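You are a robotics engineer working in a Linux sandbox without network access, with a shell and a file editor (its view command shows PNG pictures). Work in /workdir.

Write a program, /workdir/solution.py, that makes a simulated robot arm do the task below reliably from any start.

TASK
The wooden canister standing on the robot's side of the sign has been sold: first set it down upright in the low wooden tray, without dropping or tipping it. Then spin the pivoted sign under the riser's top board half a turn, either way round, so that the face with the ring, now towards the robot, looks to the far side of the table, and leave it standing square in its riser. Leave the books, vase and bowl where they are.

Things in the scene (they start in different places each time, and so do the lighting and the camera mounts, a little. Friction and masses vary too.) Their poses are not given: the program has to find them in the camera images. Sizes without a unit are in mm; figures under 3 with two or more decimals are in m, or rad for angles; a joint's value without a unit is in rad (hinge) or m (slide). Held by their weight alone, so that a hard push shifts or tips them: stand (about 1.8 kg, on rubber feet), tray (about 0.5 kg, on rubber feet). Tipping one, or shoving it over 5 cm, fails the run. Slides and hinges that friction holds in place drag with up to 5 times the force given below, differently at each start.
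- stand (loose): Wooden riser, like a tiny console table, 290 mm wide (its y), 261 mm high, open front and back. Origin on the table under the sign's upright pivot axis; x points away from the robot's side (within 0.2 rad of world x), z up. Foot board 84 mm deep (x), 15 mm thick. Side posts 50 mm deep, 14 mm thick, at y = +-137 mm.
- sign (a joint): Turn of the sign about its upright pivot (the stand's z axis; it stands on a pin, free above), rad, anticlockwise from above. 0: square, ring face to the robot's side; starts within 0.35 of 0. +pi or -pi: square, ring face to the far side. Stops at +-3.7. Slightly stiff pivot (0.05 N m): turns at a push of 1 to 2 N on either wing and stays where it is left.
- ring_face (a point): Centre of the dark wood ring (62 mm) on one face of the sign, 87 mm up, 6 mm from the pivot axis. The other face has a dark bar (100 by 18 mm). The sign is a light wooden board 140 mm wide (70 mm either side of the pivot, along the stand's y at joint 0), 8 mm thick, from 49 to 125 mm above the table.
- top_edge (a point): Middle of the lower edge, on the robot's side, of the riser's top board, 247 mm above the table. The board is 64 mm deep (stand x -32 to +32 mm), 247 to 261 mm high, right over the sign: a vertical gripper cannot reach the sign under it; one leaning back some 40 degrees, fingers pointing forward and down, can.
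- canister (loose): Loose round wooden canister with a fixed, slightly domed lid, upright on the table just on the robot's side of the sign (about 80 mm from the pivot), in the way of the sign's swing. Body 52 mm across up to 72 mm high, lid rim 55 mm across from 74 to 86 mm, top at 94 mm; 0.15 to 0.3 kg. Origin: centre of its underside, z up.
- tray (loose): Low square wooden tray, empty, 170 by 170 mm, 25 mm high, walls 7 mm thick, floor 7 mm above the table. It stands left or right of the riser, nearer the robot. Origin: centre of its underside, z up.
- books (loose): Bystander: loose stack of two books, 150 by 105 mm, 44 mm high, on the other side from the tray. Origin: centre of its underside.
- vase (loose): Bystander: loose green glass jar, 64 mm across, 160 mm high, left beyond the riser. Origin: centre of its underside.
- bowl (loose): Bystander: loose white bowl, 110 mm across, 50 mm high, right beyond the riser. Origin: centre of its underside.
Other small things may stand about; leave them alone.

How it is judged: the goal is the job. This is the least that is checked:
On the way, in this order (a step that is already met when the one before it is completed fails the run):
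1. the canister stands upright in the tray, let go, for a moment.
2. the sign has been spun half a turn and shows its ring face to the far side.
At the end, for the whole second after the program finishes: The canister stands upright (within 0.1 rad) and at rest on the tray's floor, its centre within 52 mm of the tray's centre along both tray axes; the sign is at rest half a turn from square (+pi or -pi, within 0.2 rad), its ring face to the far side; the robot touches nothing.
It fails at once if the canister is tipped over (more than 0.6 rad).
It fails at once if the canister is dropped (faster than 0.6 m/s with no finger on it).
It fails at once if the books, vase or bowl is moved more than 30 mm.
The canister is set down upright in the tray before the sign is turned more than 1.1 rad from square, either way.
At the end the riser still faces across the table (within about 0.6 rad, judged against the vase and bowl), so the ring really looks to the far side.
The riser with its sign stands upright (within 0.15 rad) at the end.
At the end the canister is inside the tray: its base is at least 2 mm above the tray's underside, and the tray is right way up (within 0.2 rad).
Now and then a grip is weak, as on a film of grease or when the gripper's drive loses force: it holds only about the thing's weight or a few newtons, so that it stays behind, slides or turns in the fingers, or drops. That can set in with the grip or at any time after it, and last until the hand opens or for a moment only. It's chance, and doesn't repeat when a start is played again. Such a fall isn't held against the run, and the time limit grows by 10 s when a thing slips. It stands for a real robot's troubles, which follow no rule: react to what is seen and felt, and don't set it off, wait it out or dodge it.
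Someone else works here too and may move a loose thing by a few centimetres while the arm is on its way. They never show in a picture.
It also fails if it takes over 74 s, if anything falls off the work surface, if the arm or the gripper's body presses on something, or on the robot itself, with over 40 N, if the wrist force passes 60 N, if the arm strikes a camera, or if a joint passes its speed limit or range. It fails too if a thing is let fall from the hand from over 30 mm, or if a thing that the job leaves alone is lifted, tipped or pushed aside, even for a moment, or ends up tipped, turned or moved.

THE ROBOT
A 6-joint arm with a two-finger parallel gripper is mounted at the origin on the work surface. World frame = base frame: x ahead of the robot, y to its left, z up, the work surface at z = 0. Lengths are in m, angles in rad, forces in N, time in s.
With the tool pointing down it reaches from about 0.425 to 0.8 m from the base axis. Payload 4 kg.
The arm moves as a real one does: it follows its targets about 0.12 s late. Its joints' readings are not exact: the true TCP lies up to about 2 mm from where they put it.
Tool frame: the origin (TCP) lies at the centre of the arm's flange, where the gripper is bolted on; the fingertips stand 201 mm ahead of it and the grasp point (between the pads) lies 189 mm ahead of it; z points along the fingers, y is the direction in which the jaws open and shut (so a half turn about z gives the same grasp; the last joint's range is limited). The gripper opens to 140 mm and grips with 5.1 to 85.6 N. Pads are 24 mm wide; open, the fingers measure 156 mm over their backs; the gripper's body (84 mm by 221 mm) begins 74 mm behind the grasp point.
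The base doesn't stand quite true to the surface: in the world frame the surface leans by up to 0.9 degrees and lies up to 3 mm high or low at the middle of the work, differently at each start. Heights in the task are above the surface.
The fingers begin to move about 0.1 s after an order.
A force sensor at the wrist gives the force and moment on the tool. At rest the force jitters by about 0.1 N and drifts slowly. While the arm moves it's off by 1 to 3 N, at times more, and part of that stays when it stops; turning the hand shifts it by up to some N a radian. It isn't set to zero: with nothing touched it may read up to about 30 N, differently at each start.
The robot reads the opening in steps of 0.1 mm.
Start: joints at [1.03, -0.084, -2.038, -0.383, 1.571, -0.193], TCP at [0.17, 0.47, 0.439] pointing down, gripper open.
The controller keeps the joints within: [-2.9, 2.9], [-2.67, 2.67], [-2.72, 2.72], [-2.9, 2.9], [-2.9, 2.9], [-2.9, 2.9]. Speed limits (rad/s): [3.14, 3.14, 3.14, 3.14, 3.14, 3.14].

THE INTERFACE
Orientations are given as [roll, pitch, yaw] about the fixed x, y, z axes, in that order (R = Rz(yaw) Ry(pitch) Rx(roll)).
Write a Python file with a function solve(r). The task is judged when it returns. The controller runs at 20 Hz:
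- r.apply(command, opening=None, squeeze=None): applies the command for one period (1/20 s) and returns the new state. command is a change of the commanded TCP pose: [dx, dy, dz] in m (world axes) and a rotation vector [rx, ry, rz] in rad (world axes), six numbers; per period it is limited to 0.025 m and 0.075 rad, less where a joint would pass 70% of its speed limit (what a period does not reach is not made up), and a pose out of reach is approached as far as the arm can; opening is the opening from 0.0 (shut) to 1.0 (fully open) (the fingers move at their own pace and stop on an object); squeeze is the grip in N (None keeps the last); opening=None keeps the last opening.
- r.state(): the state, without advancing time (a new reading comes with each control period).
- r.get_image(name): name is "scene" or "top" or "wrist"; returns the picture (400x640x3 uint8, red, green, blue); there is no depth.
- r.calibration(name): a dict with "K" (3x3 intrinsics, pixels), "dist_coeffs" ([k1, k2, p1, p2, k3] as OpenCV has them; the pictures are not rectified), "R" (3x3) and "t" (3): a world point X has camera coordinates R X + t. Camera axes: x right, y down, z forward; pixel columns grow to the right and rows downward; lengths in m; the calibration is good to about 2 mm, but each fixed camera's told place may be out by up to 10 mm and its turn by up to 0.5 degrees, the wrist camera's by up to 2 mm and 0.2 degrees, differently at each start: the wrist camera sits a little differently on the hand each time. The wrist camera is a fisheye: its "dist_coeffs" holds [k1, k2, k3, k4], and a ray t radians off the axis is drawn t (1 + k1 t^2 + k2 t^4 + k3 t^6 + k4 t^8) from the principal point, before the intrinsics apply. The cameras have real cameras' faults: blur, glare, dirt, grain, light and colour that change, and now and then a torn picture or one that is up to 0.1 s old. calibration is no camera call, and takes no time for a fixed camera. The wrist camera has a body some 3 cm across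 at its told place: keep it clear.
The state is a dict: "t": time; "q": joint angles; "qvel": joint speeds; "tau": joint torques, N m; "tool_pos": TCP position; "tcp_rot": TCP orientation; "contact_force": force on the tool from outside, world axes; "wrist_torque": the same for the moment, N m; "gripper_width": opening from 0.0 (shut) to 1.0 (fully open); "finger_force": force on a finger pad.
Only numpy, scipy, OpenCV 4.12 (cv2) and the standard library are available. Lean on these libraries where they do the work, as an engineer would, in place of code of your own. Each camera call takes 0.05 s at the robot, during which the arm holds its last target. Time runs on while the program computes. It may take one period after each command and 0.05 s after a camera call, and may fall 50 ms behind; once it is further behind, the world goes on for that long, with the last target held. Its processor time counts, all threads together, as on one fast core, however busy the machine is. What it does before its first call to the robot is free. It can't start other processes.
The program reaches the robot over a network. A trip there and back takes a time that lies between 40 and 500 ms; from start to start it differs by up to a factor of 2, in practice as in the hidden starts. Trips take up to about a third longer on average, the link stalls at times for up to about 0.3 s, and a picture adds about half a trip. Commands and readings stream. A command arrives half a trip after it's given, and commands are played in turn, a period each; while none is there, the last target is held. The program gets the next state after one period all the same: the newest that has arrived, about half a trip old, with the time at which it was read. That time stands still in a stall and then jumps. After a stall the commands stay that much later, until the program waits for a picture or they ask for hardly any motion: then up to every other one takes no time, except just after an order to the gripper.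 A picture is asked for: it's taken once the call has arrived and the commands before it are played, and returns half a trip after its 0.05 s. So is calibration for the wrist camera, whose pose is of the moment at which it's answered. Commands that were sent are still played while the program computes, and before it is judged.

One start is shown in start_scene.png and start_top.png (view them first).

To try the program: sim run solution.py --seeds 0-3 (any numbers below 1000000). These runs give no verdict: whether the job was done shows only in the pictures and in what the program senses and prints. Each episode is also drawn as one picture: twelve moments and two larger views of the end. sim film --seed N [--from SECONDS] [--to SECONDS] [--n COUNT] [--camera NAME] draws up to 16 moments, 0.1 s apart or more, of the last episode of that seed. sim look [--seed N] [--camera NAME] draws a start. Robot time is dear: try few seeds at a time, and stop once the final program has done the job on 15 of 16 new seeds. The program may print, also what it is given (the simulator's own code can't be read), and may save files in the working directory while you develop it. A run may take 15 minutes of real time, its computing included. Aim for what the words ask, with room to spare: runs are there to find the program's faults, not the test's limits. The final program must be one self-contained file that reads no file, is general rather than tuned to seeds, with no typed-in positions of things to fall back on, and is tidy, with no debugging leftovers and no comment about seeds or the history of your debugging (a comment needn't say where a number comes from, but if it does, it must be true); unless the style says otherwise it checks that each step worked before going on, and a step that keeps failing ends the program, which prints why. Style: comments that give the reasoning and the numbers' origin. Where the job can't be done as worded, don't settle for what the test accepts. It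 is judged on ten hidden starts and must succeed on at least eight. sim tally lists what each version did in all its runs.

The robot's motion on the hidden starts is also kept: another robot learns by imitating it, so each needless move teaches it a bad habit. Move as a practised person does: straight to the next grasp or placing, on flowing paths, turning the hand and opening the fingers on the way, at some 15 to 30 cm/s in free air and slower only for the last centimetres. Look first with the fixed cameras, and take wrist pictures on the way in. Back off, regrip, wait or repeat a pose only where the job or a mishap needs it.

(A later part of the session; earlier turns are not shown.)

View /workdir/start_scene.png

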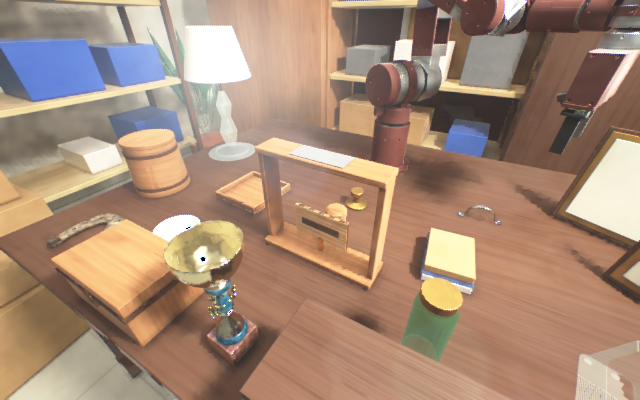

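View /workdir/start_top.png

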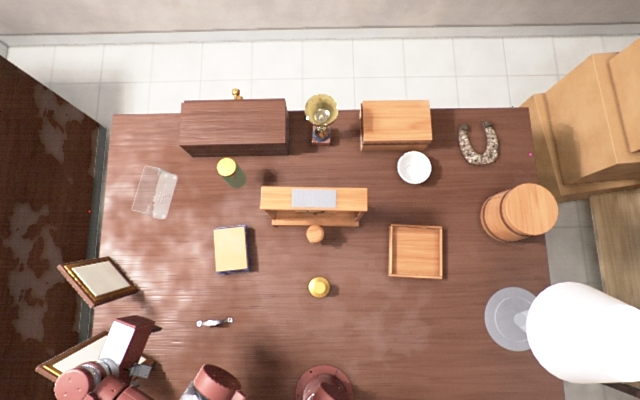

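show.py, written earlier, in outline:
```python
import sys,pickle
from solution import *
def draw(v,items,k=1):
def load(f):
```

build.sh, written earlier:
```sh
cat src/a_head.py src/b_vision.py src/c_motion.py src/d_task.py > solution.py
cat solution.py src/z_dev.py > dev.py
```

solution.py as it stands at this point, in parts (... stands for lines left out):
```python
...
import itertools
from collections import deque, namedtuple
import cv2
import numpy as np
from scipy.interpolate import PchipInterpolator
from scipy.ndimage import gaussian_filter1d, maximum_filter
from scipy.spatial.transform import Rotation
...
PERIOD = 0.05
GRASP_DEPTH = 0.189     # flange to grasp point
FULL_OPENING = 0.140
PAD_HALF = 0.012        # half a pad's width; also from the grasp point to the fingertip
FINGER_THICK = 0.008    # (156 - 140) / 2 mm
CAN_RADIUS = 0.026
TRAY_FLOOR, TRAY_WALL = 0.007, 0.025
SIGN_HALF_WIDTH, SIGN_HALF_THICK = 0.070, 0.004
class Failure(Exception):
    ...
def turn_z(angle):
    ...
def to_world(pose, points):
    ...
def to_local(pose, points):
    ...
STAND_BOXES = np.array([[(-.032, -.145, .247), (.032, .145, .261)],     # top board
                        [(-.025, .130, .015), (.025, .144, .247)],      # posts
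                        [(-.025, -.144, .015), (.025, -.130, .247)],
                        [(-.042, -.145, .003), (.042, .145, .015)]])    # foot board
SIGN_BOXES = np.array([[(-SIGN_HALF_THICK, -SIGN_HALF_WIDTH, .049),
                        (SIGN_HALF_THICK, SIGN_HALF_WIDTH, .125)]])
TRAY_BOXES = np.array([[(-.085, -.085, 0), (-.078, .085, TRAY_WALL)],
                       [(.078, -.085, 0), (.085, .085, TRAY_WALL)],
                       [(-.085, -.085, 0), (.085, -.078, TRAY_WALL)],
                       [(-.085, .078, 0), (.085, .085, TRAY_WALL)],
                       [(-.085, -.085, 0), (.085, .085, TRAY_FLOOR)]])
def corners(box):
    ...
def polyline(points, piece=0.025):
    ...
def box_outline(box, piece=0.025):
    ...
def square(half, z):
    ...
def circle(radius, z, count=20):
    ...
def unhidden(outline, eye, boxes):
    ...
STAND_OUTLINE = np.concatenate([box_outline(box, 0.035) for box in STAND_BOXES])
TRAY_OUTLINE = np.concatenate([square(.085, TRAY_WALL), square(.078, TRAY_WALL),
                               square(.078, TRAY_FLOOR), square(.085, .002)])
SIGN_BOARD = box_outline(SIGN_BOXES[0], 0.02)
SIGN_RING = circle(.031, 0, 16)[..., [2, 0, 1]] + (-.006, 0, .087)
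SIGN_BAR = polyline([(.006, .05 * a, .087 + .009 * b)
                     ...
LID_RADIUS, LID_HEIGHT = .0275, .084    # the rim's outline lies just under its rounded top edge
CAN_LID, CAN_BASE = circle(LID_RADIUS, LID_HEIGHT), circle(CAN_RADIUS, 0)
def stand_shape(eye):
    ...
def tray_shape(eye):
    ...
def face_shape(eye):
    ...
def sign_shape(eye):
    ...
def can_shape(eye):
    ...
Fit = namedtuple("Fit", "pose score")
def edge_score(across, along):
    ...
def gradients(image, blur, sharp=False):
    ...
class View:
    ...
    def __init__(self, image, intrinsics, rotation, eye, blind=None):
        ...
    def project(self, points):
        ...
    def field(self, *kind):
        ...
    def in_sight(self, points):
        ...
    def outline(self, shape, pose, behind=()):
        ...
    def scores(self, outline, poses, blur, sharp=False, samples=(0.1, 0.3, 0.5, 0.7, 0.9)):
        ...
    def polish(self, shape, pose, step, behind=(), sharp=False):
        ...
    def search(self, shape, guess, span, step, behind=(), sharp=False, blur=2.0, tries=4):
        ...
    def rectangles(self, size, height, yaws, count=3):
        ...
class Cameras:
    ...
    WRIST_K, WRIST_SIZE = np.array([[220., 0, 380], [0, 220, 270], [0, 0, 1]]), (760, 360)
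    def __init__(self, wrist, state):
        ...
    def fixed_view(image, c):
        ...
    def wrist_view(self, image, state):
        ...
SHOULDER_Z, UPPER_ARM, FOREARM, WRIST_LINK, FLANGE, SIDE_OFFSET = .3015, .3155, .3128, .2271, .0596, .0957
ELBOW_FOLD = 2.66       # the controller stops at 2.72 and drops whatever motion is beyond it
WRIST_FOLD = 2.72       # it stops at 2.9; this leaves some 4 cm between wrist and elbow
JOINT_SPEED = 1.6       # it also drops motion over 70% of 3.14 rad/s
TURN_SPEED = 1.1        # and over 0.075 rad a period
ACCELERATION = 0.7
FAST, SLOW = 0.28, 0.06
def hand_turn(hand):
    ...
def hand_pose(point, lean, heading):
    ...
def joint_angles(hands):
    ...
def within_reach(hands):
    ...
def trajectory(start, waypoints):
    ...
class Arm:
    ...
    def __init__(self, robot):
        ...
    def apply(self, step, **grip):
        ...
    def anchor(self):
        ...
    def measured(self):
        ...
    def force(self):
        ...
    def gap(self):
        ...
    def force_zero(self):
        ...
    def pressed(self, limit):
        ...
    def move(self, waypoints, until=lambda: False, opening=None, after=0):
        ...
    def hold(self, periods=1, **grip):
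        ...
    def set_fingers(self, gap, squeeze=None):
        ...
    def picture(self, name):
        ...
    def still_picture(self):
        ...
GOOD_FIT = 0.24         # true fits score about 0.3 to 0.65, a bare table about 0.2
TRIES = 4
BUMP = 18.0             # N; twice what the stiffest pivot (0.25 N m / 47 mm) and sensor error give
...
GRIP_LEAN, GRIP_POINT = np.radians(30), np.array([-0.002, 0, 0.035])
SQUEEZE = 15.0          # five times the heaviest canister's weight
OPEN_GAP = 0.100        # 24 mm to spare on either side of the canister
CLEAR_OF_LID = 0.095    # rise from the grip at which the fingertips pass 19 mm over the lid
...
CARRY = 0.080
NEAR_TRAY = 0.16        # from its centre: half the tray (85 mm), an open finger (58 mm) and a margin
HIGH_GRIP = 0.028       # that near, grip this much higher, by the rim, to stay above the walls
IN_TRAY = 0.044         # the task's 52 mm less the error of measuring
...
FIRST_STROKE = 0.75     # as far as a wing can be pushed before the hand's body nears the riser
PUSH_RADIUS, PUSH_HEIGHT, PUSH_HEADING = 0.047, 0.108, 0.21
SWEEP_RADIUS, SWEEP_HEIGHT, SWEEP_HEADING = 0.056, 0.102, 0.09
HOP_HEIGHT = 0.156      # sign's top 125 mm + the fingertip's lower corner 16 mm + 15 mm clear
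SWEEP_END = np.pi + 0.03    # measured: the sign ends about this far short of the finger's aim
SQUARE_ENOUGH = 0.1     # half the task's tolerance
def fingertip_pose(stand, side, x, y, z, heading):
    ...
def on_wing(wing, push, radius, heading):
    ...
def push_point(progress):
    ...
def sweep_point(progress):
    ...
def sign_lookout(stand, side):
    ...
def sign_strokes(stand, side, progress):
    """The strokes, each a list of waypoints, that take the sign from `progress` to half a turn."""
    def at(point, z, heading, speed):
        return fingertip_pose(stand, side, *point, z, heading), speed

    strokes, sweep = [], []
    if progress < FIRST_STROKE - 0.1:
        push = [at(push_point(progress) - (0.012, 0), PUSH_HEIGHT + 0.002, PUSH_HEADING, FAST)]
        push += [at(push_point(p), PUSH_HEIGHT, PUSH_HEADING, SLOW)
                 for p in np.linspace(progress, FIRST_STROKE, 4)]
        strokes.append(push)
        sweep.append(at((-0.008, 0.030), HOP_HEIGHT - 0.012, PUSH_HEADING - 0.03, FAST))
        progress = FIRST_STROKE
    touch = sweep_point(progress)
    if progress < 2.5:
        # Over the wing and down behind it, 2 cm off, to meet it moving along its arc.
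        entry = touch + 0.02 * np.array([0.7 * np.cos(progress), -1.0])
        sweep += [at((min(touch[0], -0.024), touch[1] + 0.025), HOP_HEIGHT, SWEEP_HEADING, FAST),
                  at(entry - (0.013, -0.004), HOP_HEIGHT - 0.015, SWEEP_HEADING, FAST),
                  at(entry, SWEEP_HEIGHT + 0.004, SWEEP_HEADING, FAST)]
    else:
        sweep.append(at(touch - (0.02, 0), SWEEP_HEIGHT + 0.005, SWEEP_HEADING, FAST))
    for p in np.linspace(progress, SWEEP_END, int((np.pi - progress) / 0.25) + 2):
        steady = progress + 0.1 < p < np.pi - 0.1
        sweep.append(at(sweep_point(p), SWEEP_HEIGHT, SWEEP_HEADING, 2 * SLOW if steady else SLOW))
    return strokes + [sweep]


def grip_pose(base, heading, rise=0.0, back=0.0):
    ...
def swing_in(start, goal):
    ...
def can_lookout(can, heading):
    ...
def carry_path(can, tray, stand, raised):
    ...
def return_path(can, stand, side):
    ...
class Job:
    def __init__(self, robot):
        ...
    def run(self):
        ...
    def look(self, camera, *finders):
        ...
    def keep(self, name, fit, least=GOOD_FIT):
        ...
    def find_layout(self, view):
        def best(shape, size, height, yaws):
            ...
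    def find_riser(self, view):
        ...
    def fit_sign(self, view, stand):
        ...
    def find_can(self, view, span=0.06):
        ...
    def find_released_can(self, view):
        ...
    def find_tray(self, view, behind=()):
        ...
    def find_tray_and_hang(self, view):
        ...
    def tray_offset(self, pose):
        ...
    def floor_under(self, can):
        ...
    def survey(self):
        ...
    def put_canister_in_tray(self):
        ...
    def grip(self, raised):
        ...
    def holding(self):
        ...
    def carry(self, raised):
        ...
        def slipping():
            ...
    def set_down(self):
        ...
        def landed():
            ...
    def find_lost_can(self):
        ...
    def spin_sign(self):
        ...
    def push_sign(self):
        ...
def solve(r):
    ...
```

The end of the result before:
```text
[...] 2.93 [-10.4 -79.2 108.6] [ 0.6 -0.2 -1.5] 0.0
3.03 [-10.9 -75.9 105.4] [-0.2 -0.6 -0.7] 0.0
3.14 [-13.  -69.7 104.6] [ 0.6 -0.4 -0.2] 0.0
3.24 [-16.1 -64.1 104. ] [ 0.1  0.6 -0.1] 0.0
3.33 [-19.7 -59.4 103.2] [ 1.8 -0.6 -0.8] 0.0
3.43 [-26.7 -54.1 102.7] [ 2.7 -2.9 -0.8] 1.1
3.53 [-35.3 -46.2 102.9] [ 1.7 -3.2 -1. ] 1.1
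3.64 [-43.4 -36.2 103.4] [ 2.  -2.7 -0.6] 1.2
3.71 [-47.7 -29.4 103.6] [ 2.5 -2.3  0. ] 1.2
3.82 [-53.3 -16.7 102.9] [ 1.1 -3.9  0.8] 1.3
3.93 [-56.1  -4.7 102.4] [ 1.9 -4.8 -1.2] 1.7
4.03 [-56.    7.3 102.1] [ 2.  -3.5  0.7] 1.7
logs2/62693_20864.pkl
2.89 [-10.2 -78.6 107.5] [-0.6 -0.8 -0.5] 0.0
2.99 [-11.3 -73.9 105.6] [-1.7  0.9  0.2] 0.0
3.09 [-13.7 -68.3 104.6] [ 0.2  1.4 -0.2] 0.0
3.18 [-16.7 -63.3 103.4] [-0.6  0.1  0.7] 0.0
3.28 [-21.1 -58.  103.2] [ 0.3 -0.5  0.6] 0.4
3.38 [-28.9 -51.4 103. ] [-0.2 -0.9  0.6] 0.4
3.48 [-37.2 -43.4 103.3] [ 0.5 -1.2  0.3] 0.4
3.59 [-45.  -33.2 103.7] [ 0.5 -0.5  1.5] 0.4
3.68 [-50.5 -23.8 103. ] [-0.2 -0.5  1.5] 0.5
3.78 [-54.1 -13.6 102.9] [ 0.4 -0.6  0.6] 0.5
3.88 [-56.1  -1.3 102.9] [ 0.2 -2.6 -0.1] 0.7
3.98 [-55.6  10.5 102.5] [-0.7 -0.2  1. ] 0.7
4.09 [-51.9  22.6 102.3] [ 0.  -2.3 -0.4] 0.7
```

```bash
cd /workdir; sed -i '/^SWEEP_END/d; s/np.linspace(progress, SWEEP_END,/np.linspace(progress, np.pi,/' src/d_task.py; sh build.sh; sed -n '1,/^class Arm/p' solution.py; sim run solution.py --seeds 100-107 | grep -v -e printed | sed 's/(forces smoothed.*limit)//'
```

```text
"""Put the sold canister in the tray, then spin the sign half a turn.

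Seeing: the things' sizes are known, so each is found by fitting its edges to a picture. The
top camera gives the layout; its mount may be 2 cm out at the table and things may be moved, so
the wrist camera measures each thing again on the way in.

Moving: the hand leans back throughout, which keeps its body and camera off the riser. The sign
cannot be gripped and twisted under the top board, so the shut fingers turn it in two strokes:
one wing is pushed away, then the other, which has swung out, is swept round the front.

Units are m, rad, N and s. Sizes of things and of the hand are the task's unless noted.
"""
import itertools
from collections import deque, namedtuple

import cv2
import numpy as np
from scipy.interpolate import PchipInterpolator
from scipy.ndimage import gaussian_filter1d, maximum_filter
from scipy.spatial.transform import Rotation

cv2.setNumThreads(1)    # the time of all threads is charged, so more of them gain nothing

PERIOD = 0.05
GRASP_DEPTH = 0.189     # flange to grasp point
FULL_OPENING = 0.140
PAD_HALF = 0.012        # half a pad's width; also from the grasp point to the fingertip
FINGER_THICK = 0.008    # (156 - 140) / 2 mm
CAN_RADIUS = 0.026
TRAY_FLOOR, TRAY_WALL = 0.007, 0.025
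SIGN_HALF_WIDTH, SIGN_HALF_THICK = 0.070, 0.004


class Failure(Exception):
    """A step cannot be done; the message says why."""


def turn_z(angle):
    return Rotation.from_euler("z", angle).as_matrix()


def to_world(pose, points):
    """A thing's pose is (x, y, z, yaw); carry points from its frame into the world."""
    return np.asarray(points) @ turn_z(pose[3]).T + pose[:3]


def to_local(pose, points):
    return (np.asarray(points) - pose[:3]) @ turn_z(pose[3])


# ---------------------------------------------------------------- shapes of the things
# An outline is an array (pieces, 2, 3) of short straight pieces of edge. A box is (low, high).

STAND_BOXES = np.array([[(-.032, -.145, .247), (.032, .145, .261)],     # top board
                        [(-.025, .130, .015), (.025, .144, .247)],      # posts
                        [(-.025, -.144, .015), (.025, -.130, .247)],
                        [(-.042, -.145, .003), (.042, .145, .015)]])    # foot board
SIGN_BOXES = np.array([[(-SIGN_HALF_THICK, -SIGN_HALF_WIDTH, .049),
                        (SIGN_HALF_THICK, SIGN_HALF_WIDTH, .125)]])
TRAY_BOXES = np.array([[(-.085, -.085, 0), (-.078, .085, TRAY_WALL)],
                       [(.078, -.085, 0), (.085, .085, TRAY_WALL)],
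                       [(-.085, -.085, 0), (.085, -.078, TRAY_WALL)],
                       [(-.085, .078, 0), (.085, .085, TRAY_WALL)],
                       [(-.085, -.085, 0), (.085, .085, TRAY_FLOOR)]])


def corners(box):
    return np.array(list(itertools.product(*np.transpose(box))))


def polyline(points, piece=0.025):
    """The outline along the points, cut into pieces no longer than `piece`."""
    cut = [np.linspace(a, b, int(np.ceil(np.linalg.norm(np.subtract(b, a)) / piece)) + 1)
           for a, b in zip(points[:-1], points[1:])]
    return np.concatenate([np.stack([c[:-1], c[1:]], 1) for c in cut])


def box_outline(box, piece=0.025):
    """The box's edges, less those too short to carry a direction."""
    return np.concatenate([polyline([a, b], piece) for a, b in itertools.combinations(corners(box), 2)
                           if np.count_nonzero(a - b) == 1 and np.abs(a - b).max() > 0.016])


def square(half, z):
    return polyline([(half * a, half * b, z) for a, b in ((1, 1), (-1, 1), (-1, -1), (1, -1), (1, 1))])


def circle(radius, z, count=20):
    a = np.linspace(0, 2 * np.pi, count + 1)
    return polyline(np.c_[radius * np.cos(a), radius * np.sin(a), np.full_like(a, z)])


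def unhidden(outline, eye, boxes):
    """Which pieces can be seen from `eye` past the boxes (slab test on the line of sight)."""
    start = outline.mean(1)[:, None, None]
    skin = np.array([[2e-4], [-2e-4]])      # so that a box does not hide its own near edges
    t = (boxes + skin - start) / (eye - start + 1e-12)
    enter, leave = t.min(2).max(2), t.max(2).min(2)
    return ~((enter < leave) & (leave > 0) & (enter < 1)).any(1)


STAND_OUTLINE = np.concatenate([box_outline(box, 0.035) for box in STAND_BOXES])
TRAY_OUTLINE = np.concatenate([square(.085, TRAY_WALL), square(.078, TRAY_WALL),
                               square(.078, TRAY_FLOOR), square(.085, .002)])
SIGN_BOARD = box_outline(SIGN_BOXES[0], 0.02)
SIGN_RING = circle(.031, 0, 16)[..., [2, 0, 1]] + (-.006, 0, .087)
SIGN_BAR = polyline([(.006, .05 * a, .087 + .009 * b)
                     for a, b in ((1, 1), (-1, 1), (-1, -1), (1, -1), (1, 1))], 0.02)
LID_RADIUS, LID_HEIGHT = .0275, .084    # the rim's outline lies just under its rounded top edge
CAN_LID, CAN_BASE = circle(LID_RADIUS, LID_HEIGHT), circle(CAN_RADIUS, 0)


# Each shape gives the outline that shows from a point `eye` in the thing's own frame.
def stand_shape(eye):
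    return STAND_OUTLINE[unhidden(STAND_OUTLINE, eye, STAND_BOXES)]


def tray_shape(eye):
    return TRAY_OUTLINE[unhidden(TRAY_OUTLINE, eye, TRAY_BOXES)]


def face_shape(eye):
    return SIGN_RING if eye[0] < 0 else SIGN_BAR


def sign_shape(eye):
    return np.concatenate([SIGN_BOARD[unhidden(SIGN_BOARD, eye, SIGN_BOXES)], face_shape(eye)])


def can_shape(eye):
    """The lid's rim, with as much of the base and the flanks as shows from under it."""
    facing = CAN_BASE.mean(1)[:, :2] @ eye[:2] > CAN_RADIUS ** 2
    bearing = np.arctan2(eye[1], eye[0])
    spread = np.arccos(CAN_RADIUS / max(np.hypot(*eye[:2]), CAN_RADIUS))
    flanks = [polyline([(CAN_RADIUS * np.cos(a), CAN_RADIUS * np.sin(a), z) for z in (0, .072)])
              for a in (bearing - spread, bearing + spread)]
    body = np.concatenate([CAN_BASE[facing], *flanks])
    start = body.mean(1)
    at_lid = start + (eye - start) * (LID_HEIGHT - start[:, 2:]) / (eye[2] - start[:, 2:])
    return np.concatenate([CAN_LID, body[np.hypot(*at_lid[:, :2].T) > LID_RADIUS + 0.001]])


# ---------------------------------------------------------------- fitting shapes to pictures

Fit = namedtuple("Fit", "pose score")


def edge_score(across, along):
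    """0 for noise or clutter, towards 1 for a clear edge, given the colour gradient across and
    along a piece. It saturates, so that many faint edges outvote one strong one."""
    across, along = (np.sqrt(np.einsum("...c,...c", g, g)) for g in (across, along))
    return (across - along) / (across + along + 1.0)


def gradients(image, blur, sharp=False):
    """Colour gradients (d/dcolumn, d/drow) over their local level, which evens out shade and
    glare. `sharp` keeps only crisp edges: the shading of a dome would otherwise pass for its rim."""
    image = image.astype(np.float32)
    smooth = cv2.GaussianBlur(image, (0, 0), blur)
    if sharp:
        smooth -= cv2.GaussianBlur(image, (0, 0), 2.5 * blur)
    gx, gy = cv2.Sobel(smooth, -1, 1, 0, scale=1 / 8), cv2.Sobel(smooth, -1, 0, 1, scale=1 / 8)
    size = cv2.sqrt(cv2.transform(gx * gx + gy * gy, np.ones((1, 3))))
    gain = cv2.merge([(0.55 if sharp else 1) / (cv2.blur(size, (41, 41)) + 0.3)] * 3)
    return gx * gain, gy * gain


class View:
    """An undistorted picture and its pinhole camera. `blind` marks pixels to be ignored."""

    def __init__(self, image, intrinsics, rotation, eye, blind=None):
        self.image, self.eye, self.blind = image, eye, blind
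        self.matrix = intrinsics @ rotation
        self.fields = {}

    def project(self, points):
        seen = (points - self.eye) @ self.matrix.T
        return seen[..., :2] / np.maximum(seen[..., 2:], 0.01)

    def field(self, *kind):
        if kind not in self.fields:
            self.fields[kind] = gradients(self.image, *kind)
            if self.blind is not None:
                for part in self.fields[kind]:
                    part[self.blind] = 0
        return self.fields[kind]

    def in_sight(self, points):
        pixels = self.project(points).round().astype(int)
        inside = ((pixels >= 0) & (pixels < self.image.shape[1::-1])).all(1)
        if self.blind is not None:
            inside[inside] = ~self.blind[pixels[inside, 1], pixels[inside, 0]]
        return inside

    def outline(self, shape, pose, behind=()):
        """The shape's pieces at this pose, less those hidden by the (pose, boxes) in `behind`."""
        outline = shape(to_local(pose, self.eye))
        for other, boxes in behind:
            outline = outline[unhidden(to_local(other, to_world(pose, outline)),
                                       to_local(other, self.eye), boxes)]
        return outline

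    def scores(self, outline, poses, blur, sharp=False, samples=(0.1, 0.3, 0.5, 0.7, 0.9)):
        """Mean edge score of the outline at each of the poses."""
        if len(outline) == 0:
            return np.zeros(len(poses))
        frames = self.matrix @ turn_z(poses[:, 3])
        shifts = (poses[:, :3] - self.eye) @ self.matrix.T
        seen = (frames @ outline.reshape(-1, 3).T + shifts[..., None]).astype(np.float32)
        u, v = (seen[:, i] / np.maximum(seen[:, 2], 0.01) for i in (0, 1))
        u0, v0, du, dv = u[:, ::2], v[:, ::2], u[:, 1::2] - u[:, ::2], v[:, 1::2] - v[:, ::2]
        # The gradient is averaged with its sign along each piece, which cancels the grain.
        gx, gy = (sum(cv2.remap(part, u0 + s * du, v0 + s * dv, cv2.INTER_LINEAR) for s in samples)
                  for part in self.field(blur, sharp))
        length = np.hypot(du, dv) * len(samples) + 1e-6
        tx, ty = (du / length)[..., None], (dv / length)[..., None]
        return edge_score(gx * ty - gy * tx, gx * tx + gy * ty).mean(1)

    def polish(self, shape, pose, step, behind=(), sharp=False):
        """Climb to the nearest best pose. `step` is the first stride in (x, y, z, yaw); 0 fixes one."""
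        outline = self.outline(shape, pose, behind)
        moves = np.array(list(itertools.product(*[(0, -s, s) if s else (0,) for s in step])))
        for _ in range(3):
            for _ in range(4):
                scores = self.scores(outline, pose + moves, 1.0, sharp)
                pose = pose + moves[scores.argmax()]
                if scores.argmax() == 0:
                    break
            moves = moves / 2
        # Judge by the part in sight, but count at least half, or a few stray pieces could pass.
        share = self.in_sight(to_world(pose, outline.mean(1))).sum() / max(len(outline), 1)
        return Fit(pose, scores.max() / max(share, 0.5))

    def search(self, shape, guess, span, step, behind=(), sharp=False, blur=2.0, tries=4):
        """Best pose within `span` of the guess: a grid at `step`, then its best peaks polished.
        A coordinate with a step but no span is freed only in the polish."""
        axes = [g + s * np.arange(-round(w / s), round(w / s) + 1) if w else [g]
                for g, w, s in zip(guess, span, step)]
        grid = np.stack(np.meshgrid(*axes, indexing="ij"), -1)
        poses = grid.reshape(-1, 4)
        outline = self.outline(shape, guess, behind)
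        scores = np.concatenate([self.scores(outline, part, blur, sharp, (0.25, 0.75))
                                 for part in np.array_split(poses, len(poses) // 500 + 1)])
        peaks = np.flatnonzero(maximum_filter(scores.reshape(grid.shape[:-1]), 3).ravel() == scores)
        best = peaks[np.argsort(-scores[peaks])[:tries]]
        return max((self.polish(shape, poses[i], np.divide(step, 2), behind, sharp) for i in best),
                   key=lambda fit: fit.score)

    def rectangles(self, size, height, yaws, count=3):
        """Poses of the likeliest level rectangles of this size anywhere in the arm's reach ahead."""
        cell, rows, columns = 0.003, 190, 340       # about a pixel of the top camera
        half_x, half_y = (round(s / 2 / cell) for s in size)
        found = []
        for yaw in yaws:
            # The plane at that height, resampled so that the sides run along rows and columns.
            frame = np.array([0.55, 0, height, yaw])
            origin = to_world(frame, (-rows * cell / 2, -columns * cell / 2, 0))
            axes = turn_z(yaw) * cell
            warp = self.matrix @ np.c_[axes[:, 1], axes[:, 0], origin - self.eye]
            plane = cv2.warpPerspective(self.image, warp, (columns, rows),
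                                        flags=cv2.INTER_LINEAR | cv2.WARP_INVERSE_MAP)
            gy, gx = (cv2.blur(g, k) for g, k in zip(gradients(plane, 1.0), ((1, 7), (7, 1))))
            sides = []
            for g, half, run, axis in ((gx, half_x, (2 * half_y, 1), 0), (gy, half_y, (1, 2 * half_x), 1)):
                line = cv2.blur(edge_score(g, g[:1, :1] * 0), run)
                sides += [np.roll(line, shift, axis) for shift in (half, -half)]
            score = np.prod(sides, 0)[half_x:-half_x, half_y:-half_y]   # all four sides must show
            row, column = np.unravel_index(score.argmax(), score.shape)
            centre = origin + axes @ (row + half_x, column + half_y, 0)
            found.append((score.max(), np.array([*centre[:2], 0, yaw])))
        return [pose for _, pose in sorted(found, key=lambda f: -f[0])[:count]]


class Cameras:
    """Turns raw pictures into Views."""
    # The fisheye is redrawn as a pinhole picture at about its own central scale: 60 degrees to
    # either side, and down to where the hand's body fills the view.
    WRIST_K, WRIST_SIZE = np.array([[220., 0, 380], [0, 220, 270], [0, 0, 1]]), (760, 360)

    def __init__(self, wrist, state):
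        self.wrist_maps = cv2.fisheye.initUndistortRectifyMap(
            wrist["K"], np.asarray(wrist["dist_coeffs"]), np.eye(3), self.WRIST_K, self.WRIST_SIZE,
            cv2.CV_32FC1)
        rim = cv2.remap(np.ones((400, 640), np.uint8), *self.wrist_maps, cv2.INTER_NEAREST)
        self.off_sensor = 1 - rim
        # Kept in the tool frame, which saves a round trip for the calibration at each picture.
        tool = Rotation.from_euler("xyz", state["tcp_rot"]).as_matrix()
        self.mount_turn = wrist["R"] @ tool
        self.mount_eye = (-wrist["R"].T @ wrist["t"] - state["tool_pos"]) @ tool

    @staticmethod
    def fixed_view(image, c):
        return View(cv2.undistort(image, c["K"], c["dist_coeffs"]), c["K"], c["R"], -c["R"].T @ c["t"])

    def wrist_view(self, image, state):
        tool = Rotation.from_euler("xyz", state["tcp_rot"]).as_matrix()
        view = View(cv2.remap(image, *self.wrist_maps, cv2.INTER_LINEAR), self.WRIST_K,
                    self.mount_turn @ tool.T, state["tool_pos"] + tool @ self.mount_eye)
        # The hand hides part of the view: its housing and the fingers' slides, as sized from
        # pictures. The fingers are slim, and a held lid lies in front of them, so they stay in.
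        gap = state["gripper_width"] * FULL_OPENING / 2
        slide = corners([(-.02, gap, .11), (.02, gap + .05, .117)])
        parts = [corners([(-.022, -.111, .06), (.022, .111, .105)]), slide, slide * (1, -1, 1)]
        blind = self.off_sensor.copy()
        for part in parts:
            pixels = view.project(part @ tool.T + state["tool_pos"]).astype(np.int32)
            cv2.fillConvexPoly(blind, cv2.convexHull(pixels), 1)
        view.blind = cv2.dilate(blind, np.ones((9, 9), np.uint8)) > 0
        return view


# ---------------------------------------------------------------- moving the arm
# A hand pose is (x, y, z, lean, heading): the grasp point, how far the fingers point forward of
# straight down, and the compass direction of that lean. The jaws always close horizontally.

# Link lengths, fitted to the arm's own joint and TCP readings.
SHOULDER_Z, UPPER_ARM, FOREARM, WRIST_LINK, FLANGE, SIDE_OFFSET = .3015, .3155, .3128, .2271, .0596, .0957
ELBOW_FOLD = 2.66       # the controller stops at 2.72 and drops whatever motion is beyond it
WRIST_FOLD = 2.72       # it stops at 2.9; this leaves some 4 cm between wrist and elbow
JOINT_SPEED = 1.6       # it also drops motion over 70% of 3.14 rad/s
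TURN_SPEED = 1.1        # and over 0.075 rad a period
ACCELERATION = 0.7
FAST, SLOW = 0.28, 0.06


def hand_turn(hand):
    hand = np.asarray(hand)
    return Rotation.from_euler("xyz", np.stack([np.full_like(hand[..., 3], np.pi), -hand[..., 3],
                                                hand[..., 4]], -1))


def hand_pose(point, lean, heading):
    return np.array([*point, lean, heading])


def joint_angles(hands):
    """Inverse kinematics (elbow up) for an array of hand poses."""
    tool = hand_turn(hands).as_matrix()
    wrist = hands[:, :3] - (GRASP_DEPTH + FLANGE) * tool[..., 2]
    reach = np.sqrt(wrist[:, 0] ** 2 + wrist[:, 1] ** 2 - SIDE_OFFSET ** 2)
    q1 = np.arctan2(wrist[:, 1], wrist[:, 0]) - np.arctan2(SIDE_OFFSET, reach)
    tool = turn_z(-q1) @ tool
    pitch = np.arctan2(-tool[:, 2, 2], tool[:, 0, 2])
    link = np.c_[np.sin(pitch), 0 * pitch, np.cos(pitch)]
    out, up = reach - WRIST_LINK * link[:, 0], wrist[:, 2] - WRIST_LINK * link[:, 2] - SHOULDER_Z
    bend = np.arccos(np.clip((out ** 2 + up ** 2 - UPPER_ARM ** 2 - FOREARM ** 2)
                             / (2 * UPPER_ARM * FOREARM), -1, 1))
    q2 = np.arctan2(out, up) - np.arctan2(FOREARM * np.sin(bend), UPPER_ARM + FOREARM * np.cos(bend))
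    q6 = np.arctan2(-(link * tool[..., 1]).sum(1), (link * tool[..., 0]).sum(1))
    return np.c_[q1, q2, -bend, pitch - q2 - bend, np.arccos(-tool[:, 1, 2]), q6]


def within_reach(hands):
    """Near the base the arm folds up tight. Where the elbow would fold too far, shift the pose
    outwards (only high poses, in free air, need it); where the wrist would, lean a little less."""
    hands = hands.copy()
    for _ in range(60):
        q = joint_angles(hands)
        elbow, wrist = q[:, 2] < -ELBOW_FOLD, q[:, 3] < -WRIST_FOLD
        if not (elbow | wrist).any():
            break
        hands[elbow, :2] *= 1.003
        hands[wrist, 3] -= 0.004
    return hands


def trajectory(start, waypoints):
    """One hand pose a period along a smooth path through the (pose, speed up to it) waypoints,
    from rest to rest. Also returns, for each, how many waypoints lie behind it."""
    knots = np.array([start] + [pose for pose, _ in waypoints])
    weight = np.array([1, 1, 1, 0.15, 0.15])    # a radian of turning counts as 15 cm of travel
    along = np.r_[0, np.cumsum(np.linalg.norm(np.diff(knots, axis=0) * weight, axis=1) + 1e-4)]
    s, ds = np.linspace(0, along[-1], max(int(along[-1] / 0.002), 8), retstep=True)
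    # PCHIP never swings wide of its waypoints; 6 mm of smoothing rounds the bends it leaves.
    path = within_reach(PchipInterpolator(along, knots)(s))
    pad = len(s) - 1
    mirrored = np.pad(path, ((pad, pad), (0, 0)), "reflect", reflect_type="odd")
    path = gaussian_filter1d(mirrored, min(0.006 / ds, pad / 4), axis=0)[pad:-pad]

    leg = np.clip(np.searchsorted(along, s) - 1, 0, len(waypoints) - 1)
    slope = np.gradient(path, ds, axis=0)
    pace = np.max([np.linalg.norm(slope[:, :3], axis=1) / np.array([v for _, v in waypoints])[leg],
                   np.linalg.norm(slope[:, 3:], axis=1) / TURN_SPEED,
                   np.abs(np.gradient(joint_angles(path), ds, axis=0)).max(1) / JOINT_SPEED,
                   np.sqrt(np.linalg.norm(np.gradient(slope[:, :3], ds, axis=0), axis=1) / ACCELERATION)], 0)
    speed = 1 / np.maximum(pace, 1.0)
    speed[[0, -1]] = 0
    for i in range(1, len(s)):
        speed[i] = min(speed[i], np.sqrt(speed[i - 1] ** 2 + 2 * ACCELERATION * ds))
    for i in range(len(s) - 2, -1, -1):
        speed[i] = min(speed[i], np.sqrt(speed[i + 1] ** 2 + 2 * ACCELERATION * ds))
    times = np.r_[0, np.cumsum(2 * ds / (speed[1:] + speed[:-1]))]
    ticks = np.linspace(0, times[-1], int(times[-1] / PERIOD) + 2)[1:]
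    passed = np.searchsorted(along[1:], np.interp(ticks, times, s))
    return PchipInterpolator(times, path)(ticks), passed


class Arm:
seed 100: ran (20.12 s, 0.57 s of it while the program computed)
  peaks : {'wrist_N': 14.14, 'joint_speed': 0.41}
    Done: the canister stands in the tray and the ring faces the far side.
seed 101: ran (20.16 s, 0.62 s of it while the program computed)
  peaks : {'wrist_N': 25.57, 'joint_speed': 0.39}
    Done: the canister stands in the tray and the ring faces the far side.
seed 102: ran (19.7 s, 0.56 s of it while the program computed)
  peaks : {'wrist_N': 13.06, 'joint_speed': 0.47}; upsets: ['tray was moved 26 mm at 1.5 s']
    Done: the canister stands in the tray and the ring faces the far side.
seed 103: ran (20.12 s, 0.57 s of it while the program computed)
  peaks : {'wrist_N': 13.52, 'joint_speed': 0.38}; upsets: ['tray was moved 18 mm at 1.6 s']
    Done: the canister stands in the tray and the ring faces the far side.
seed 104: ran (19.25 s, 0.55 s of it while the program computed)
  peaks : {'wrist_N': 12.72, 'joint_speed': 0.43}
    Done: the canister stands in the tray and the ring faces the far side.
seed 105: ran (19.82 s, 0.55 s of it while the program computed)
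  peaks : {'wrist_N': 13.32, 'joint_speed': 0.41}; upsets: ['tray was moved 29 mm at 1.6 s']
    Done: the canister stands in the tray and the ring faces the far side.
seed 106: ran (19.82 s, 0.58 s of it while the program computed)
  peaks : {'wrist_N': 13.52, 'joint_speed': 0.32}
    Done: the canister stands in the tray and the ring faces the far side.
seed 107: ran (19.92 s, 0.56 s of it while the program computed)
  peaks : {'wrist_N': 15.1, 'joint_speed': 0.43}
    Done: the canister stands in the tray and the ring faces the far side.
seed 100 drawn, picture: /workdir/pics/film_55_100.png
seed 101 drawn, picture: /workdir/pics/film_55_101.png
seed 102 drawn, picture: /workdir/pics/film_55_102.png
seed 103 drawn, picture: /workdir/pics/film_55_103.png
seed 104 drawn, picture: /workdir/pics/film_55_104.png
seed 105 drawn, picture: /workdir/pics/film_55_105.png
seed 106 drawn, picture: /workdir/pics/film_55_106.png
seed 107 drawn, picture: /workdir/pics/film_55_107.png
8 run
```

```bash
cd /workdir; sim run dev.py --seeds 101 | grep -v printed; python3 -c "
from show import *
import glob,os
np.set_printoptions(suppress=True,precision=4)
d=load(max(glob.glob('logs2/*'),key=os.path.getmtime))
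for x in d['fits']: print(x)
F=np.array([s['contact_force'] for c,o,s in d['log']]);t=d['log'][np.linalg.norm(F-F[0],axis=1).argmax()][2]['t'];trace(d,t-1,t+.4,1)"
```

```text
seed 101: ran (20.16 s, 0.57 s of it while the program computed)
  peaks (forces smoothed over 0.04 s; joint_speed as a share of its limit): {'wrist_N': 22.04, 'joint_speed': 0.38}
    hang 1.0 Done: the canister stands in the tray and the ring faces the far side.
    0stand:0.52 0tray:0.58 1sign:0.59 1stand:0.42 1can:0.46 2tray:0.66 3can:0.39 4sign:0.56 4stand:0.47 5sign:0.58 5stand:0.44
    sign 3.144 can in tray [ 4.9 -3.6  9. ] stand shift [-0.5 -0.5  2.  11.2]
    gap/ff min [51.5 15. ] max [51.5 15. ] /workdir/logs2/14911_20944.pkl
seed 101 drawn, picture: /workdir/pics/film_56_101.png
1 run
(0, 'stand', array([ 0.625 , -0.0128,  0.    ,  0.045 ]), 0.51912522315979)
(0, 'tray', array([ 0.4353, -0.313 ,  0.    ,  0.105 ]), 0.5833812952041626)
(1, 'sign', array([ 0.6245, -0.0113, -0.001 ,  0.2888]), 0.5883340239524841)
(1, 'stand', array([ 0.6245, -0.0113, -0.001 ,  0.045 ]), 0.41938349178859163)
(1, 'can', array([ 0.5423,  0.0015, -0.0045,  0.    ]), 0.45687153935432434)
(2, 'tray', array([ 0.4384, -0.3093, -0.005 ,  0.1112]), 0.6645639363007667)
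(3, 'can', array([ 0.4437, -0.3123,  0.004 ,  0.    ]), 0.38778629899024963)
(4, 'sign', array([ 0.6255, -0.0123, -0.0025,  0.2838]), 0.561454713344574)
(4, 'stand', array([ 0.6255, -0.0123, -0.0025,  0.0412]), 0.4697706500689189)
(5, 'sign', array([ 0.626 , -0.0118, -0.0045,  3.1738]), 0.58237624168396)
(5, 'stand', array([ 0.626 , -0.0118, -0.0045,  0.03  ]), 0.4386667943730646)
 8.60 [ 436.4 -310.5   53.6] [ 0.7  0.2 -0.7] gap 51.5 ff 15.0 
 8.65 [ 436.4 -310.5   49.3] [ 1.1 -0.1 -2.1] gap 51.5 ff 15.0 
 8.69 [ 436.2 -310.4   46.1] [ 1.6 -0.2 -2.6] gap 51.5 ff 15.0 
 8.74 [ 436.  -310.2   43.4] [ 0.9 -0.3 -2.5] gap 51.5 ff 15.0 
 8.80 [ 436.1 -310.2   42.3] [ 1.   0.1 -1.5] gap 51.5 ff 15.0 
 8.84 [ 436.3 -310.5   42.2] [ 1.2 -0.  -1.3] gap 51.5 ff 15.0 
 8.84 [ 436.3 -310.5   42.2] [ 1.2 -0.  -1.3] gap 51.5 ff 15.0 
 8.84 [ 436.3 -310.5   42.2] [ 1.2 -0.  -1.3] gap 51.5 ff 15.0 
 8.84 [ 436.3 -310.5   42.2] [ 1.2 -0.  -1.3] gap 51.5 ff 15.0 
 8.84 [ 436.3 -310.5   42.2] [ 1.2 -0.  -1.3] gap 51.5 ff 15.0 
 8.84 [ 436.3 -310.5   42.2] [ 1.2 -0.  -1.3] gap 51.5 ff 15.0 
 9.14 [ 437.2 -311.    41.4] [-0.8  0.9  6.3] gap 51.5 ff 15.0 
 9.20 [ 437.2 -311.    41.4] [-1.1  0.8  6.6] gap 51.5 ff 15.0 0.7142857142857143
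 9.25 [ 437.2 -311.    41.4] [-1.2  0.7  6.9] gap 51.5 ff 15.0 
 9.28 [ 437.3 -311.1   41.4] [-1.2  0.9  7.5] gap 51.5 ff 15.0 
 9.35 [ 437.8 -311.3   41.4] [-1.9  1.5 10.5] gap 51.5 ff 15.0 
 9.40 [ 438.2 -311.5   41.4] [-2.6  1.4 13.2] gap 51.5 ff 15.0 
 9.43 [ 438.5 -311.6   41.4] [-2.8  1.7 14.9] gap 51.5 ff 15.0 0.7142857142857143
 9.51 [ 439.1 -311.9   41.3] [-3.3  2.4 18.5] gap 51.5 ff 15.0 
 9.54 [ 439.3 -312.    41.2] [-4.7  2.3 20.3] gap 51.5 ff 15.0 
 9.58 [ 439.6 -312.1   41.2] [-4.6  2.5 22.4] gap 51.5 ff 15.0 
 9.66 [ 437.5 -311.6   37.3] [ 1.6 -0.3 -0.9] gap 55.1 ff 0.0 
 9.70 [ 436.  -310.4   35.2] [-0.5  0.8 -3.9] gap 61.9 ff 0.0 
 9.75 [ 437.  -310.9   37.6] [ 1.8 -0.1  0.4] gap 72.0 ff 0.0 
 9.80 [ 437.6 -311.6   40.1] [ 1.5 -0.6  2.4] gap 82.8 ff 0.0 
 9.84 [ 437.7 -312.1   41.4] [ 0.4 -0.6  2. ] gap 91.7 ff 0.0 
 9.90 [ 437.7 -312.2   41.9] [ 1.1 -0.4  0.9] gap 97.5 ff 0.0 
 9.95 [ 437.5 -312.    41.8] [ 1.3 -0.3  0.6] gap 99.1 ff 0.0
```

```bash
cd /workdir; sim run solution.py --seeds 108-115 | grep -v -e printed -e drawn | sed 's/(forces smoothed.*limit)//'; python3 - <<'E'
import cv2,glob,numpy as np
T=[]
for s in range(100,116):
    f=sorted(glob.glob(f'pics/film_*_{s}.png'),key=lambda f:int(f.split('_')[1]))[0];im=cv2.imread(f)
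    a=cv2.resize(im[490:630,950:1150],(286,200),interpolation=cv2.INTER_CUBIC);b=im[810:1010,730:1070]
    t=np.hstack([a,b]);cv2.putText(t,str(s),(3,18),0,.6,(0,255,255),2);T.append(t)
T+=[T[0]*0]*2
cv2.imwrite('m.png',np.vstack([np.hstack(T[i:i+3]) for i in range(0,18,3)]))
E
sim tally | tail -8
```

View /workdir/m.png

```text
seed 108: ran (19.06 s, 0.58 s of it while the program computed)
  peaks : {'wrist_N': 13.69, 'joint_speed': 0.41}; upsets: ['tray was moved 27 mm at 1.3 s']
    Done: the canister stands in the tray and the ring faces the far side.
seed 109: ran (21.48 s, 0.6 s of it while the program computed)
  peaks : {'wrist_N': 16.23, 'joint_speed': 0.43}
    Done: the canister stands in the tray and the ring faces the far side.
seed 110: ran (19.82 s, 0.57 s of it while the program computed)
  peaks : {'wrist_N': 15.87, 'joint_speed': 0.45}
    Done: the canister stands in the tray and the ring faces the far side.
seed 111: ran (20.36 s, 0.57 s of it while the program computed)
  peaks : {'wrist_N': 14.67, 'joint_speed': 0.46}
    Done: the canister stands in the tray and the ring faces the far side.
seed 112: ran (19.66 s, 0.6 s of it while the program computed)
  peaks : {'wrist_N': 14.62, 'joint_speed': 0.5}
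    Done: the canister stands in the tray and the ring faces the far side.
seed 113: ran (20.01 s, 0.57 s of it while the program computed)
  peaks : {'wrist_N': 12.29, 'joint_speed': 0.46}
    Done: the canister stands in the tray and the ring faces the far side.
seed 114: ran (20.39 s, 0.56 s of it while the program computed)
  peaks : {'wrist_N': 15.39, 'joint_speed': 0.35}
    Done: the canister stands in the tray and the ring faces the far side.
seed 115: ran (19.24 s, 0.56 s of it while the program computed)
  peaks : {'wrist_N': 11.39, 'joint_speed': 0.37}
    Done: the canister stands in the tray and the ring faces the far side.
8 run
version 9, inj_b.py: 1 runs, on seeds 5; peak wrist force 16 N, highest fall 0 mm, largest shift of a thing to be left alone 0 mm
version 10, inj_c.py: 1 runs, on seeds 7; peak wrist force 15 N, highest fall 60 mm, largest shift of a thing to be left alone 0 mm
version 11, inj_d.py: 1 runs, on seeds 16; peak wrist force 14 N, highest fall 0 mm, largest shift of a thing to be left alone 0 mm
version 12, inj_e.py: 1 runs, on seeds 17; peak wrist force 16 N, highest fall 0 mm, largest shift of a thing to be left alone 0 mm
version 13, dev.py: 6 runs, on seeds 18-23; peak wrist force 20 N, highest fall 0 mm, largest shift of a thing to be left alone 0 mm
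version 14, dev.py: 3 runs, on seeds 2,21-22; peak wrist force 15 N, highest fall 0 mm, largest shift of a thing to be left alone 0 mm
version 15, solution.py as it stands: 16 runs, on seeds 100-115; peak wrist force 26 N, highest fall 0 mm, largest shift of a thing to be left alone 0 mm
version 16, dev.py: 1 runs, on seeds 101; peak wrist force 22 N, highest fall 0 mm, largest shift of a thing to be left alone 0 mm
```

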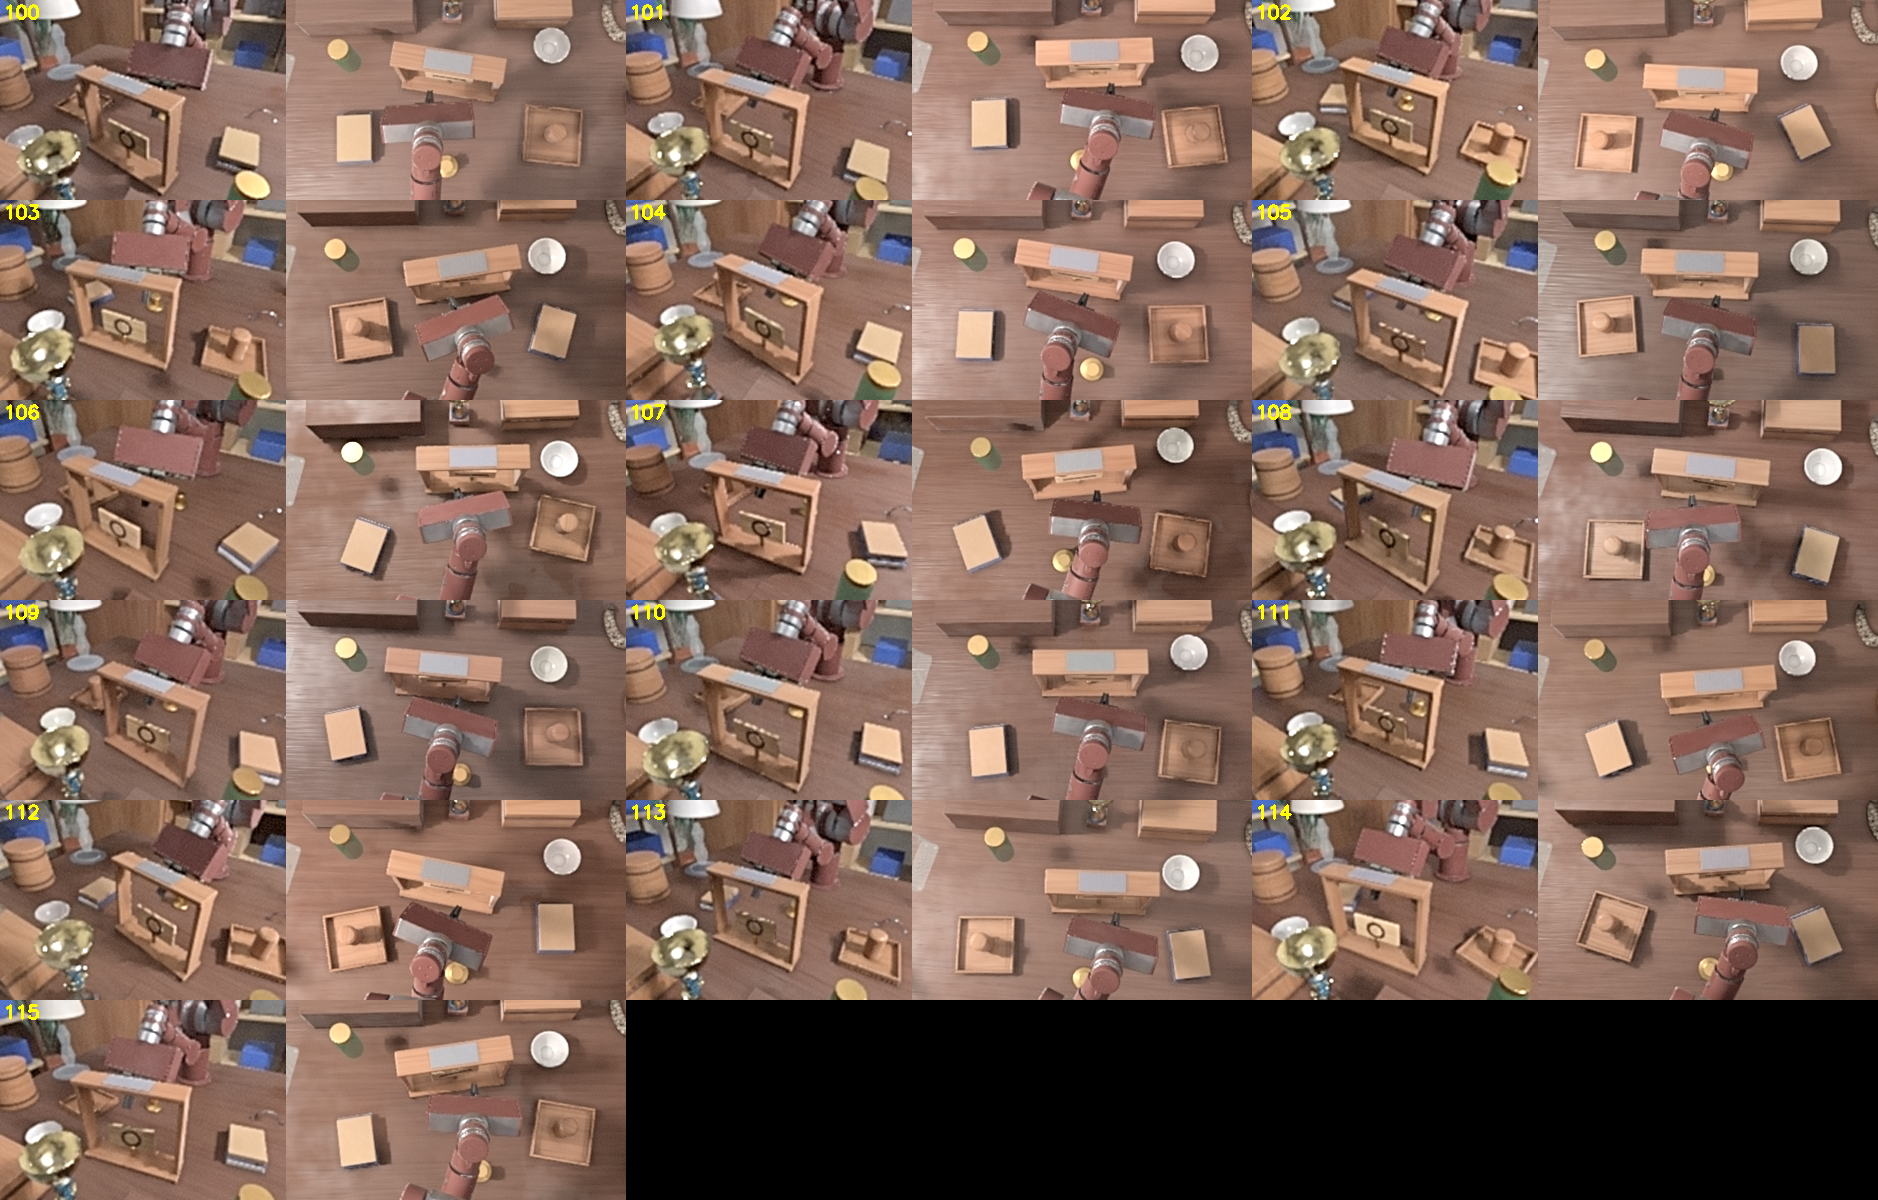

